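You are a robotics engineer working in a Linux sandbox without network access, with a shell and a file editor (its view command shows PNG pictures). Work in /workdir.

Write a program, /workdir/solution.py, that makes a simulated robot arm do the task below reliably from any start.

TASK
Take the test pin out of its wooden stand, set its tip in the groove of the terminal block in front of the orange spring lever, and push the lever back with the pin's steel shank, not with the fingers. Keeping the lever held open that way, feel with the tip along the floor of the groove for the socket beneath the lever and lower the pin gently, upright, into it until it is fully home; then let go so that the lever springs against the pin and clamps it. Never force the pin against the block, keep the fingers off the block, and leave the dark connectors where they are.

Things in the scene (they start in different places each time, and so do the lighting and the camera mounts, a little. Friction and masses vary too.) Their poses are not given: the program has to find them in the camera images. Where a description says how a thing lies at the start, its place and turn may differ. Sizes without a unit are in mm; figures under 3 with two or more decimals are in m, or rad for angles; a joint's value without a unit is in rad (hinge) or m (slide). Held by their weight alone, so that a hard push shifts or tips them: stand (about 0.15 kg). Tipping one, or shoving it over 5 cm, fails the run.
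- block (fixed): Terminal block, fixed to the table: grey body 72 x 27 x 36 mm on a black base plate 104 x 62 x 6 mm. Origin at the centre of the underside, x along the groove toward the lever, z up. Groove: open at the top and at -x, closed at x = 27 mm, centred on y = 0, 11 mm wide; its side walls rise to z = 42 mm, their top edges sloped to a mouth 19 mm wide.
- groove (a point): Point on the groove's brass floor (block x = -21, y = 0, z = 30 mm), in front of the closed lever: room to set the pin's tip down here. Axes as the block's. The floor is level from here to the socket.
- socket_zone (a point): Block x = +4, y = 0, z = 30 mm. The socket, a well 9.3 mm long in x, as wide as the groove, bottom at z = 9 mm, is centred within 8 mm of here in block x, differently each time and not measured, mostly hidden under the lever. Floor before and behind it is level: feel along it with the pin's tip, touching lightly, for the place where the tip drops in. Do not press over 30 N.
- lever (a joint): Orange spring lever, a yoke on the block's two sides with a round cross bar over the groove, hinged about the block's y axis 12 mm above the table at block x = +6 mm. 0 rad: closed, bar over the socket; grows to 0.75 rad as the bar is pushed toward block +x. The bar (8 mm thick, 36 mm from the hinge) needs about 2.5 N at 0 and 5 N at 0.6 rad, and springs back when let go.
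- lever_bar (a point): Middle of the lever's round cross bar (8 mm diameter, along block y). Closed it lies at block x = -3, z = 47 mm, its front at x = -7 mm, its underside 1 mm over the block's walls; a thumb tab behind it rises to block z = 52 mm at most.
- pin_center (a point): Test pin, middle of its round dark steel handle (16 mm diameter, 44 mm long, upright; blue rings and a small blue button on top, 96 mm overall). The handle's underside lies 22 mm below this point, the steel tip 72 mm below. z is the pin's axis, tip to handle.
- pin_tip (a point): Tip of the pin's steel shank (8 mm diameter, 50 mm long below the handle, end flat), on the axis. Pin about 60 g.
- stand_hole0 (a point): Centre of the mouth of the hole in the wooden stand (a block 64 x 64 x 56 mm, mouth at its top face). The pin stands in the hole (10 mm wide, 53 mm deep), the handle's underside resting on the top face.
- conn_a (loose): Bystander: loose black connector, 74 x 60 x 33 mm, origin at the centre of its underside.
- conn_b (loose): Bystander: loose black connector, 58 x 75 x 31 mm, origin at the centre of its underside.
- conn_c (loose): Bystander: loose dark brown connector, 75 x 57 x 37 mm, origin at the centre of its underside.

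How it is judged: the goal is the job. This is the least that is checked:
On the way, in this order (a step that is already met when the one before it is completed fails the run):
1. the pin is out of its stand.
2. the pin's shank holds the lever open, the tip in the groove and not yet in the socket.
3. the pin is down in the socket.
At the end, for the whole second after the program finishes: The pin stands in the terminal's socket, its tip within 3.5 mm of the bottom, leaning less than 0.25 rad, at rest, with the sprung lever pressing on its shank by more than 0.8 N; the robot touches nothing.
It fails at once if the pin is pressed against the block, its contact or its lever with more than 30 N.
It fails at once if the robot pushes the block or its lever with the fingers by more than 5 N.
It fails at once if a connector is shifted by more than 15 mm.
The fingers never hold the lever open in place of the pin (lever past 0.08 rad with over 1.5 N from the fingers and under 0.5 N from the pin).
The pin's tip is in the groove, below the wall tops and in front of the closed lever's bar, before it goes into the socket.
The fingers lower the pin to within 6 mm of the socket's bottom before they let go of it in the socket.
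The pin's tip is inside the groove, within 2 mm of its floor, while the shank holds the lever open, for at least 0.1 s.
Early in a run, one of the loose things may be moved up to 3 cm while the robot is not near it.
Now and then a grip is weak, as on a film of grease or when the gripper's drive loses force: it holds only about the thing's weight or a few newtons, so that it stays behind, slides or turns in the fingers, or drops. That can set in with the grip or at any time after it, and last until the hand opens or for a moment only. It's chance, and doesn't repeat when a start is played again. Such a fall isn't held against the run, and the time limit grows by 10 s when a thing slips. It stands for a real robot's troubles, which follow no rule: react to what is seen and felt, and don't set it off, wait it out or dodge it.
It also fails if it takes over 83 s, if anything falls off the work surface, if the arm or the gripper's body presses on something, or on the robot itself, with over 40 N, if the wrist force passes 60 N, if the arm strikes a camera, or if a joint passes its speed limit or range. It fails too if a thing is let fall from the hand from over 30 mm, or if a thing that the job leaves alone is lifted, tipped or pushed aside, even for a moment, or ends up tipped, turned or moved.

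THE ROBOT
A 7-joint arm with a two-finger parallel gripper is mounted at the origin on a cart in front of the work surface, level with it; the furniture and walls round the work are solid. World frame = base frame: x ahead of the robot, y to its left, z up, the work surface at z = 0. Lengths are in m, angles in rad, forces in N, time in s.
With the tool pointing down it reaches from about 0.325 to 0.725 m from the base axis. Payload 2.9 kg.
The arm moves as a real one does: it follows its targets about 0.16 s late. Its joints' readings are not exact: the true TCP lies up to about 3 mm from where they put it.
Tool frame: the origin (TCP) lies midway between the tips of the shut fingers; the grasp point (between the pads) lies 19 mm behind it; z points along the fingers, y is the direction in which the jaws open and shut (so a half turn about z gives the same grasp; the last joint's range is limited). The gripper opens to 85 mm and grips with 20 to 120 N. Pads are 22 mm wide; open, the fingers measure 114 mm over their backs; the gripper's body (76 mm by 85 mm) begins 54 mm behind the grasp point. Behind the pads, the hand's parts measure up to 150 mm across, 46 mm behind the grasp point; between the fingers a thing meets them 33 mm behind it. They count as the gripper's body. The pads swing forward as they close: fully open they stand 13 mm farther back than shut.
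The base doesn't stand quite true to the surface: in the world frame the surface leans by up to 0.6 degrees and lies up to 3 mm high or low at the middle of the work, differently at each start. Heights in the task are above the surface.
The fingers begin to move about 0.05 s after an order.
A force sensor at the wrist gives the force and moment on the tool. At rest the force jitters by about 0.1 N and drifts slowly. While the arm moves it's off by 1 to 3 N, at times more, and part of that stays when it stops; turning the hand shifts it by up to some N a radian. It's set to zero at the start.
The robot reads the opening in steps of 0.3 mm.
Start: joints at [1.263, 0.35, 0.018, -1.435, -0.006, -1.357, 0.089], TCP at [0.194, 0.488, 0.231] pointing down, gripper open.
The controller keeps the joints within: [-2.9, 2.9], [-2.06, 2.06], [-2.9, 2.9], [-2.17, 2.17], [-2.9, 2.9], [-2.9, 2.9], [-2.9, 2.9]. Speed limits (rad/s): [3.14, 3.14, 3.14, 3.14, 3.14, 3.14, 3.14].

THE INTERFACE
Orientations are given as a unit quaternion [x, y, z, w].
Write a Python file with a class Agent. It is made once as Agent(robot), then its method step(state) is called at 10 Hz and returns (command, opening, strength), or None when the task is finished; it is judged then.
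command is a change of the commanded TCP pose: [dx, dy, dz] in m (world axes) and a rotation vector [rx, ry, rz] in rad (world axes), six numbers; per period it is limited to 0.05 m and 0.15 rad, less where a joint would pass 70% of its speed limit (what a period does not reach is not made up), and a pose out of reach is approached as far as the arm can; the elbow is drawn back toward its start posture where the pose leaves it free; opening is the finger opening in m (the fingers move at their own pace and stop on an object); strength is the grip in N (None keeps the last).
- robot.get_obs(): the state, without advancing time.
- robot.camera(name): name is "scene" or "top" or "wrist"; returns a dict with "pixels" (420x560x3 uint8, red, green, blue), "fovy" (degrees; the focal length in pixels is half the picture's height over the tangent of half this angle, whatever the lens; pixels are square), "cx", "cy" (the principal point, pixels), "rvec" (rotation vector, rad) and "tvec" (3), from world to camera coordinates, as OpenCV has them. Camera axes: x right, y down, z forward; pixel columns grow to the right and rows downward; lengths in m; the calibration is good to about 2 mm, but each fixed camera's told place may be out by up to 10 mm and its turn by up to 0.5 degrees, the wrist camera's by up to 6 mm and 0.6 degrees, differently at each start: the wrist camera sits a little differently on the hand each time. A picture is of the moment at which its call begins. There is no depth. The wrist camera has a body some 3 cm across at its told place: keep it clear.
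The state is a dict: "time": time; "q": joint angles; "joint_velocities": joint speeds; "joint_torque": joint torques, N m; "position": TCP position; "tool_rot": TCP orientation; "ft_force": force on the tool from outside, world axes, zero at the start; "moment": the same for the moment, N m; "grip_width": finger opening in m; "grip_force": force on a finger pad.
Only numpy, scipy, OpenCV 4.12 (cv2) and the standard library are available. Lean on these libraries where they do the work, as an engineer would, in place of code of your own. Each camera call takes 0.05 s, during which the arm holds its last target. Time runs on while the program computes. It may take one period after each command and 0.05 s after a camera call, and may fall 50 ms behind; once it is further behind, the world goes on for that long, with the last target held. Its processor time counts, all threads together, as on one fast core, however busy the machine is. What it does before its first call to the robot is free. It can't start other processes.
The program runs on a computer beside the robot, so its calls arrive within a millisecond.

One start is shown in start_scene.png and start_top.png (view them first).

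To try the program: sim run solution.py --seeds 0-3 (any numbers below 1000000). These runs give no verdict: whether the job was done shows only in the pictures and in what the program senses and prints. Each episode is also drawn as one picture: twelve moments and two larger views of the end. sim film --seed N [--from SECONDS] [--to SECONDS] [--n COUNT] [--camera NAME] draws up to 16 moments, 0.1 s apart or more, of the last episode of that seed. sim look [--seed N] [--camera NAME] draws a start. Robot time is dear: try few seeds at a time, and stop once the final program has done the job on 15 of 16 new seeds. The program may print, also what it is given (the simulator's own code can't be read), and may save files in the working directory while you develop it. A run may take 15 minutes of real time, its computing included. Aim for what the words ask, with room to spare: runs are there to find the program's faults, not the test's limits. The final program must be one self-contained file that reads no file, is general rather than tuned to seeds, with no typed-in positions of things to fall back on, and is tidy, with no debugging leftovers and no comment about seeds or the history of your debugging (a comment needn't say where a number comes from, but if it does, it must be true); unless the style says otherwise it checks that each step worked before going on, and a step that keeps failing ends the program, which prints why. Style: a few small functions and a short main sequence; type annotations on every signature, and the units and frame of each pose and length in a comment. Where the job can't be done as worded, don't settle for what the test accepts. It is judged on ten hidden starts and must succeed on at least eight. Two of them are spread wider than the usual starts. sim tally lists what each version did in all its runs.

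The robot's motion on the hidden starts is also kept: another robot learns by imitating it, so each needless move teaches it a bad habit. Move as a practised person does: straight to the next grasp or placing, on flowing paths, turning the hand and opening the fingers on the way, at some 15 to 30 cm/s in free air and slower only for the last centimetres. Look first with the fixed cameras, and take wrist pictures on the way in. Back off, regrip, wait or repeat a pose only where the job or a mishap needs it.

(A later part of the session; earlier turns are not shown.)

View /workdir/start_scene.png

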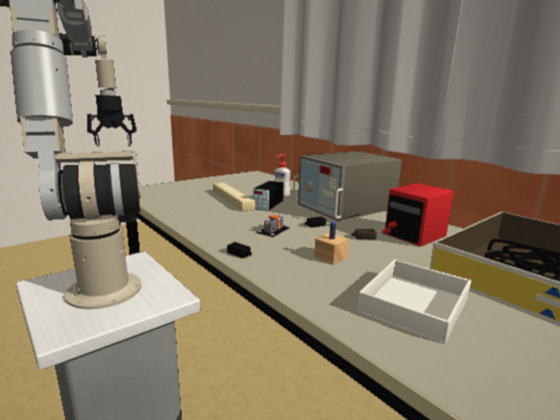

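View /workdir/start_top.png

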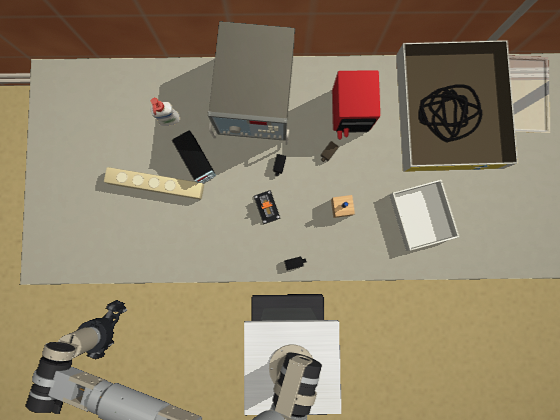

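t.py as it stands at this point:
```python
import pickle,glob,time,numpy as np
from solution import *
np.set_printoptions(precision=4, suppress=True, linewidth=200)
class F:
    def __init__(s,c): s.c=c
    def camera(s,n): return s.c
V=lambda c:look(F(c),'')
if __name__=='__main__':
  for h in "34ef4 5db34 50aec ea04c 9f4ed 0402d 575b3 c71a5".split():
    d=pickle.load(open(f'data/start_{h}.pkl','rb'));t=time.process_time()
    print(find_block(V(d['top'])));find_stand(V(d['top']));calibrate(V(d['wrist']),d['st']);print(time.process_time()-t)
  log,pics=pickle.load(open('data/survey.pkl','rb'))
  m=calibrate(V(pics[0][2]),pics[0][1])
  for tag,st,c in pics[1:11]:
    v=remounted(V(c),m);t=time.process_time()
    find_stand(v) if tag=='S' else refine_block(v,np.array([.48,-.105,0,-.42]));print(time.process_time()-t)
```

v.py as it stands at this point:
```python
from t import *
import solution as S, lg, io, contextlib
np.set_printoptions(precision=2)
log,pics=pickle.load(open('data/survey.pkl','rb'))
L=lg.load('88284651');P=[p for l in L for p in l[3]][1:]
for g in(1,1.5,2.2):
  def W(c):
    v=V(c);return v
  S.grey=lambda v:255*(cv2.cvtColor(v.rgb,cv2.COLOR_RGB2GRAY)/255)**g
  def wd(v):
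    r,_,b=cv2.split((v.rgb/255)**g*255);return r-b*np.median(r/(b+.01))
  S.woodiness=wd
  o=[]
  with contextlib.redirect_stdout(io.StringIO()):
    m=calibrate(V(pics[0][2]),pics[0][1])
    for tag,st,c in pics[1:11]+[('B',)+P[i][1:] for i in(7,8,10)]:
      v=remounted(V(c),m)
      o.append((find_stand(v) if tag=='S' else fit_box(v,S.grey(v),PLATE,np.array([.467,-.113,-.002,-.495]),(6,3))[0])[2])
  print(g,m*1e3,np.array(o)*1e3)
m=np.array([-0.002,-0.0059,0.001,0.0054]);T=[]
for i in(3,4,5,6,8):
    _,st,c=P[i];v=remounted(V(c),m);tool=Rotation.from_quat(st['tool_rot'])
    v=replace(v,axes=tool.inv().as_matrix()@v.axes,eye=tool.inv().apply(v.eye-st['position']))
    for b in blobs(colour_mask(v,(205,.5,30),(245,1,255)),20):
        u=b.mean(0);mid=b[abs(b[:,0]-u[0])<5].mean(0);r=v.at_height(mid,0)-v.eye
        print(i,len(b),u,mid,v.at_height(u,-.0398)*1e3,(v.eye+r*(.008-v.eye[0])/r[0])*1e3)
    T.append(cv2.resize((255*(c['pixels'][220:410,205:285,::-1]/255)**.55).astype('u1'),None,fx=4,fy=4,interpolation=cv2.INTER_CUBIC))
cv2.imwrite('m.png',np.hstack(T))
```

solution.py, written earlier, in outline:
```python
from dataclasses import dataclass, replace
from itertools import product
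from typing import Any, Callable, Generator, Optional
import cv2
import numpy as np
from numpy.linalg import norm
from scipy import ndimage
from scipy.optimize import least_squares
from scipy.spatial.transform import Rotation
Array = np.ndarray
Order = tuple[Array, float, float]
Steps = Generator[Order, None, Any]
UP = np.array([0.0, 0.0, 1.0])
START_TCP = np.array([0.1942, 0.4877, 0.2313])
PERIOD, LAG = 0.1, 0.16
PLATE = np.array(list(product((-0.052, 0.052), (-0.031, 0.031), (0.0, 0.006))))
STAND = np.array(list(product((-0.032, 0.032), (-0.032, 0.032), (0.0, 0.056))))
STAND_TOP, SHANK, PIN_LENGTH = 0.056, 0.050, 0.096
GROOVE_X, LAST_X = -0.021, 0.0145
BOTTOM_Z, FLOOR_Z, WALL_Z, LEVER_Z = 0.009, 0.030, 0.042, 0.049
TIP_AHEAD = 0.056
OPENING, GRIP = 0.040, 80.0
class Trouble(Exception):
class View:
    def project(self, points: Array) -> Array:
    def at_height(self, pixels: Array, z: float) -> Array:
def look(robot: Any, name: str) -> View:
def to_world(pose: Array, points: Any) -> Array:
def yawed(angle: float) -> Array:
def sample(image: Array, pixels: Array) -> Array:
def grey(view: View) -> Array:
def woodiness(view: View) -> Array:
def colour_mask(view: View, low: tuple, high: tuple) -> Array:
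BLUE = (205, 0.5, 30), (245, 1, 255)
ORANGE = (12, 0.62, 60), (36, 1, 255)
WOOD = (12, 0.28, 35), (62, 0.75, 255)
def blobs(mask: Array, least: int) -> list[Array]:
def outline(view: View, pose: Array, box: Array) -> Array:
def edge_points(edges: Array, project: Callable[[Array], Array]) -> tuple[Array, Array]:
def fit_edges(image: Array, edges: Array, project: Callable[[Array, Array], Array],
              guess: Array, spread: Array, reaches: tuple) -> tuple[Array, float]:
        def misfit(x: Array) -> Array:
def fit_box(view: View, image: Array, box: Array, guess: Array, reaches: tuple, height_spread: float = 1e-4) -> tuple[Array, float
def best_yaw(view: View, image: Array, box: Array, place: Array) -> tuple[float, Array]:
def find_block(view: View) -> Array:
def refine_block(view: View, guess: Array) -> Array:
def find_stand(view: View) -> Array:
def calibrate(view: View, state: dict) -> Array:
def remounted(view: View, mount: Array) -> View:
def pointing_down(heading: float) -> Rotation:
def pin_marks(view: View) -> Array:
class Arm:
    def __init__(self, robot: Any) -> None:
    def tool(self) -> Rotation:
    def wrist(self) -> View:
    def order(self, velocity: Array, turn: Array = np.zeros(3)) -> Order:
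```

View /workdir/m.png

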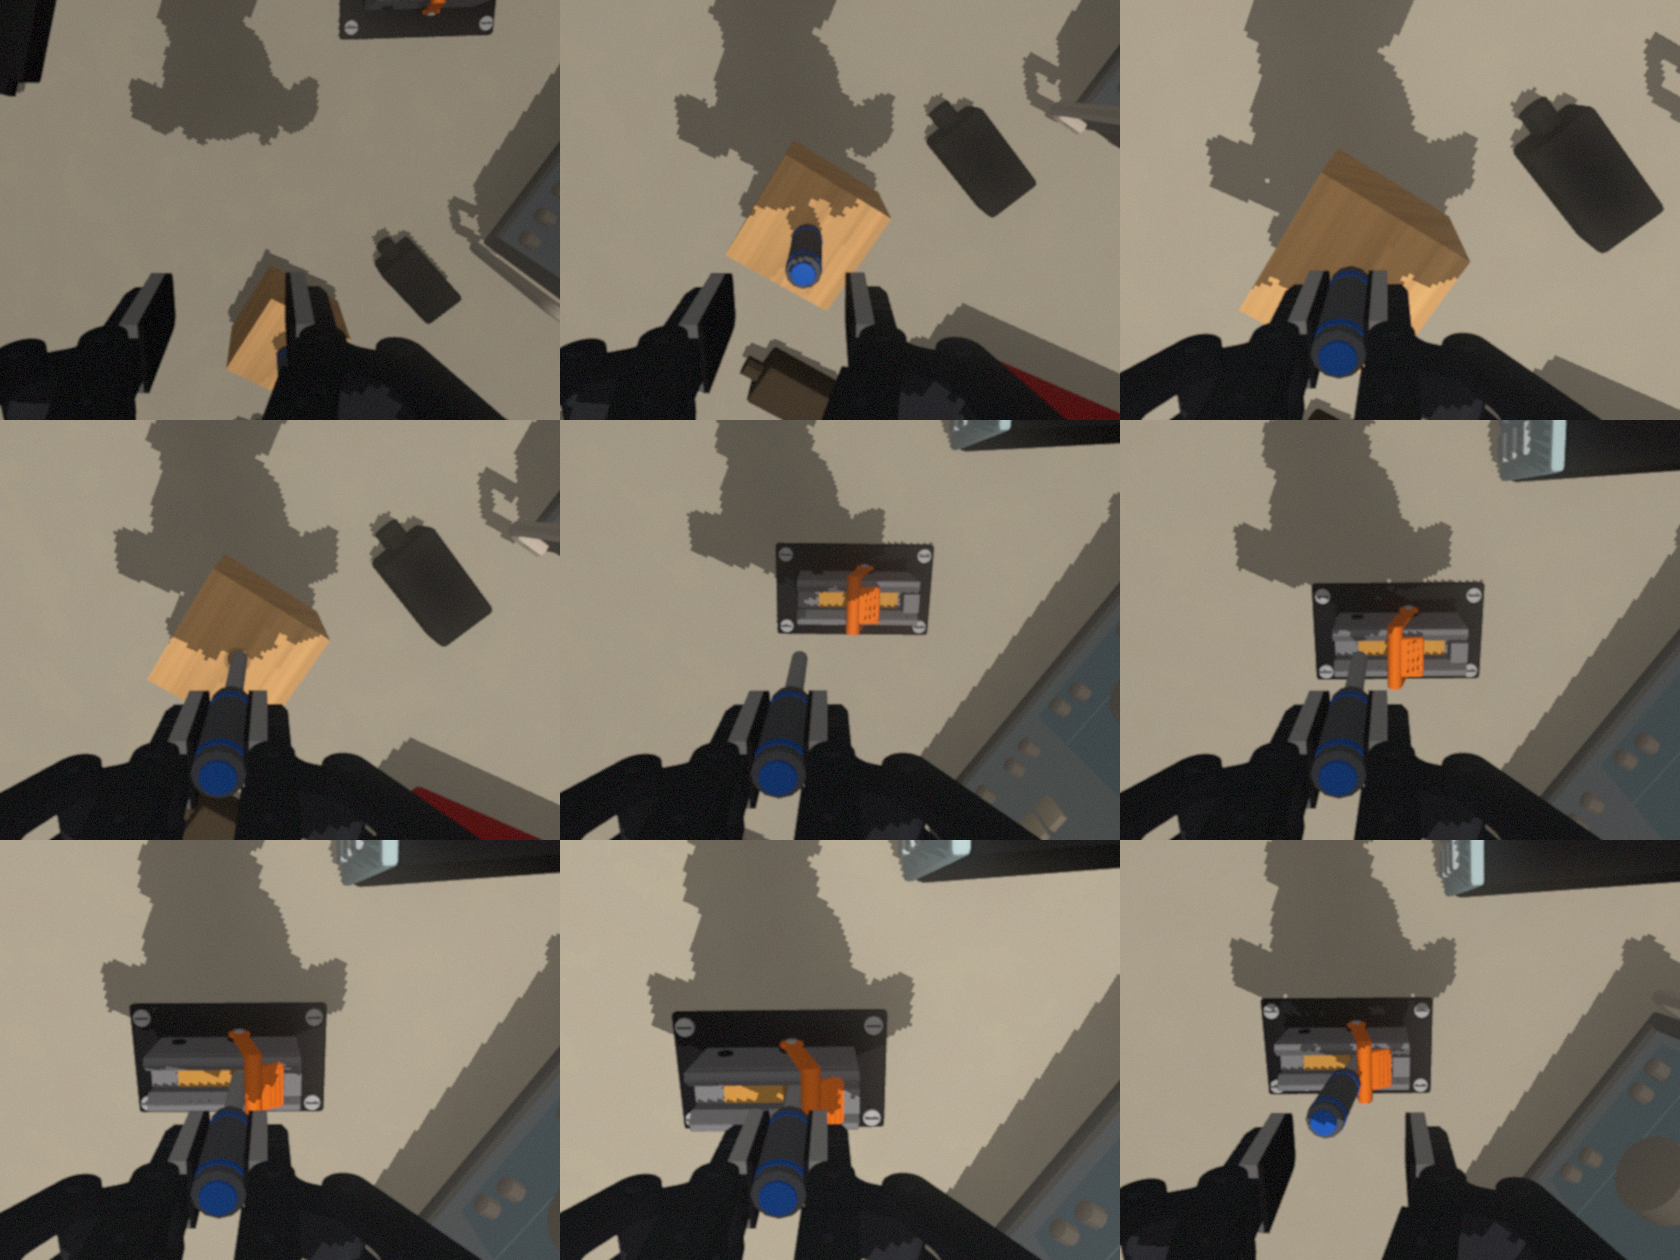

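```bash
cd /workdir; cat > v.py <<'E'
from t import *
import solution as S, lg
np.set_printoptions(precision=2)
T=[];Q=[]
for n,b,ids in(('88284651',[.4662,-.1142,-.0012,-.492],(7,8,10)),('88391673',[.6342,.1489,-.0031,.443],(5,6,7,8,9))):
  L=lg.load(n);P=[p for l in L for p in l[3] if p[0]=='wrist'];m=calibrate(V(P[0][2]),P[0][1]);Q+=[l[0] for l in L]
  for i in ids:
    v=remounted(V(P[i][2]),m);g=grey(v);g[270:]=np.nan;b=np.array(b)
    x,sh=fit_edges(g,outline(v,b,PLATE),lambda x,p:v.project(to_world(np.r_[x[:2],b[2],x[2]],p*[1+x[3]/.104,1+x[4]/.062,1])),np.r_[b[[0,1,3]],0,0],np.array([.02,.02,.1,.02,.02]),(10,5,3))
    print(x*1e3,sh)
    if i in(7,):
      for c in([-.052,.031,0],[.052,.031,0]):
        u=v.project(to_world(b,c)).astype(int);T.append(cv2.resize((255*(P[i][2]['pixels'][u[1]-15:u[1]+45,u[0]-25:u[0]+25,::-1]/255)**.55).astype('u1'),None,fx=7,fy=7,interpolation=cv2.INTER_CUBIC))
cv2.imwrite('m.png',np.hstack(T))
Q+=[l[0] for l in pickle.load(open('data/survey.pkl','rb'))[0]];Q=Q[::4]
q=np.array([s['q'] for s in Q]);p=np.array([s['position'] for s in Q]);Rt=Rotation.from_quat([s['tool_rot'] for s in Q])
Rr=Rotation.identity(len(q));A=[]
for i,(a,s) in enumerate(zip('zyzyzyz',[1,1,1,-1,1,-1,1])):
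    Rr=Rr*Rotation.from_euler(a,s*q[:,i]);A.append(Rr.as_matrix())
print((Rr.inv()*Rt).as_rotvec()[::40])
M=np.concatenate([A[0][:,:,[0,2]],A[2][:,:,[0,2]],A[3][:,:,[0,2]],A[5][:,:,[0,2]],A[4][:,:,[1]]],2).reshape(-1,9)
x=np.linalg.lstsq(M,p.ravel(),rcond=None)[0];print(x*1e3,abs(M@x-p.ravel()).max())
E
python3 v.py
```

View /workdir/m.png

```text
mount [-0.00 -0.01  0.00  0.01] 1.0 [ 0.01 -0.00  0.00]
[ 466.59 -113.00 -492.78   -0.98   -1.49] 0.9669421487603306
[ 466.45 -114.37 -495.18   -1.08    0.51] 1.0
[ 466.83 -112.73 -495.67   -0.95   -1.47] 0.9256198347107438
mount [ 0.00 -0.00  0.00  0.01] 1.0 [ 0.00  0.00  0.00]
[633.80 150.11 439.65  -1.31  -1.20] 1.0
[633.57 150.00 440.60  -1.52  -1.54] 0.9590163934426229
[634.08 149.56 438.66  -1.63  -0.01] 1.0
[634.24 149.27 438.79  -1.74   0.49] 0.9882352941176471
[633.64 150.56 439.25  -1.48  -1.75] 0.9338842975206612
[[-0.00  0.00  3.14]
 [-0.00  0.00  3.14]
 [ 0.00  0.00  3.14]
 [ 0.00  0.00  3.14]
 [ 0.00 -0.00  3.14]]
[ -9.98 337.03  -2.95 445.85   1.09 383.40  -2.72 442.07 -44.16] 0.017440088562851286
```

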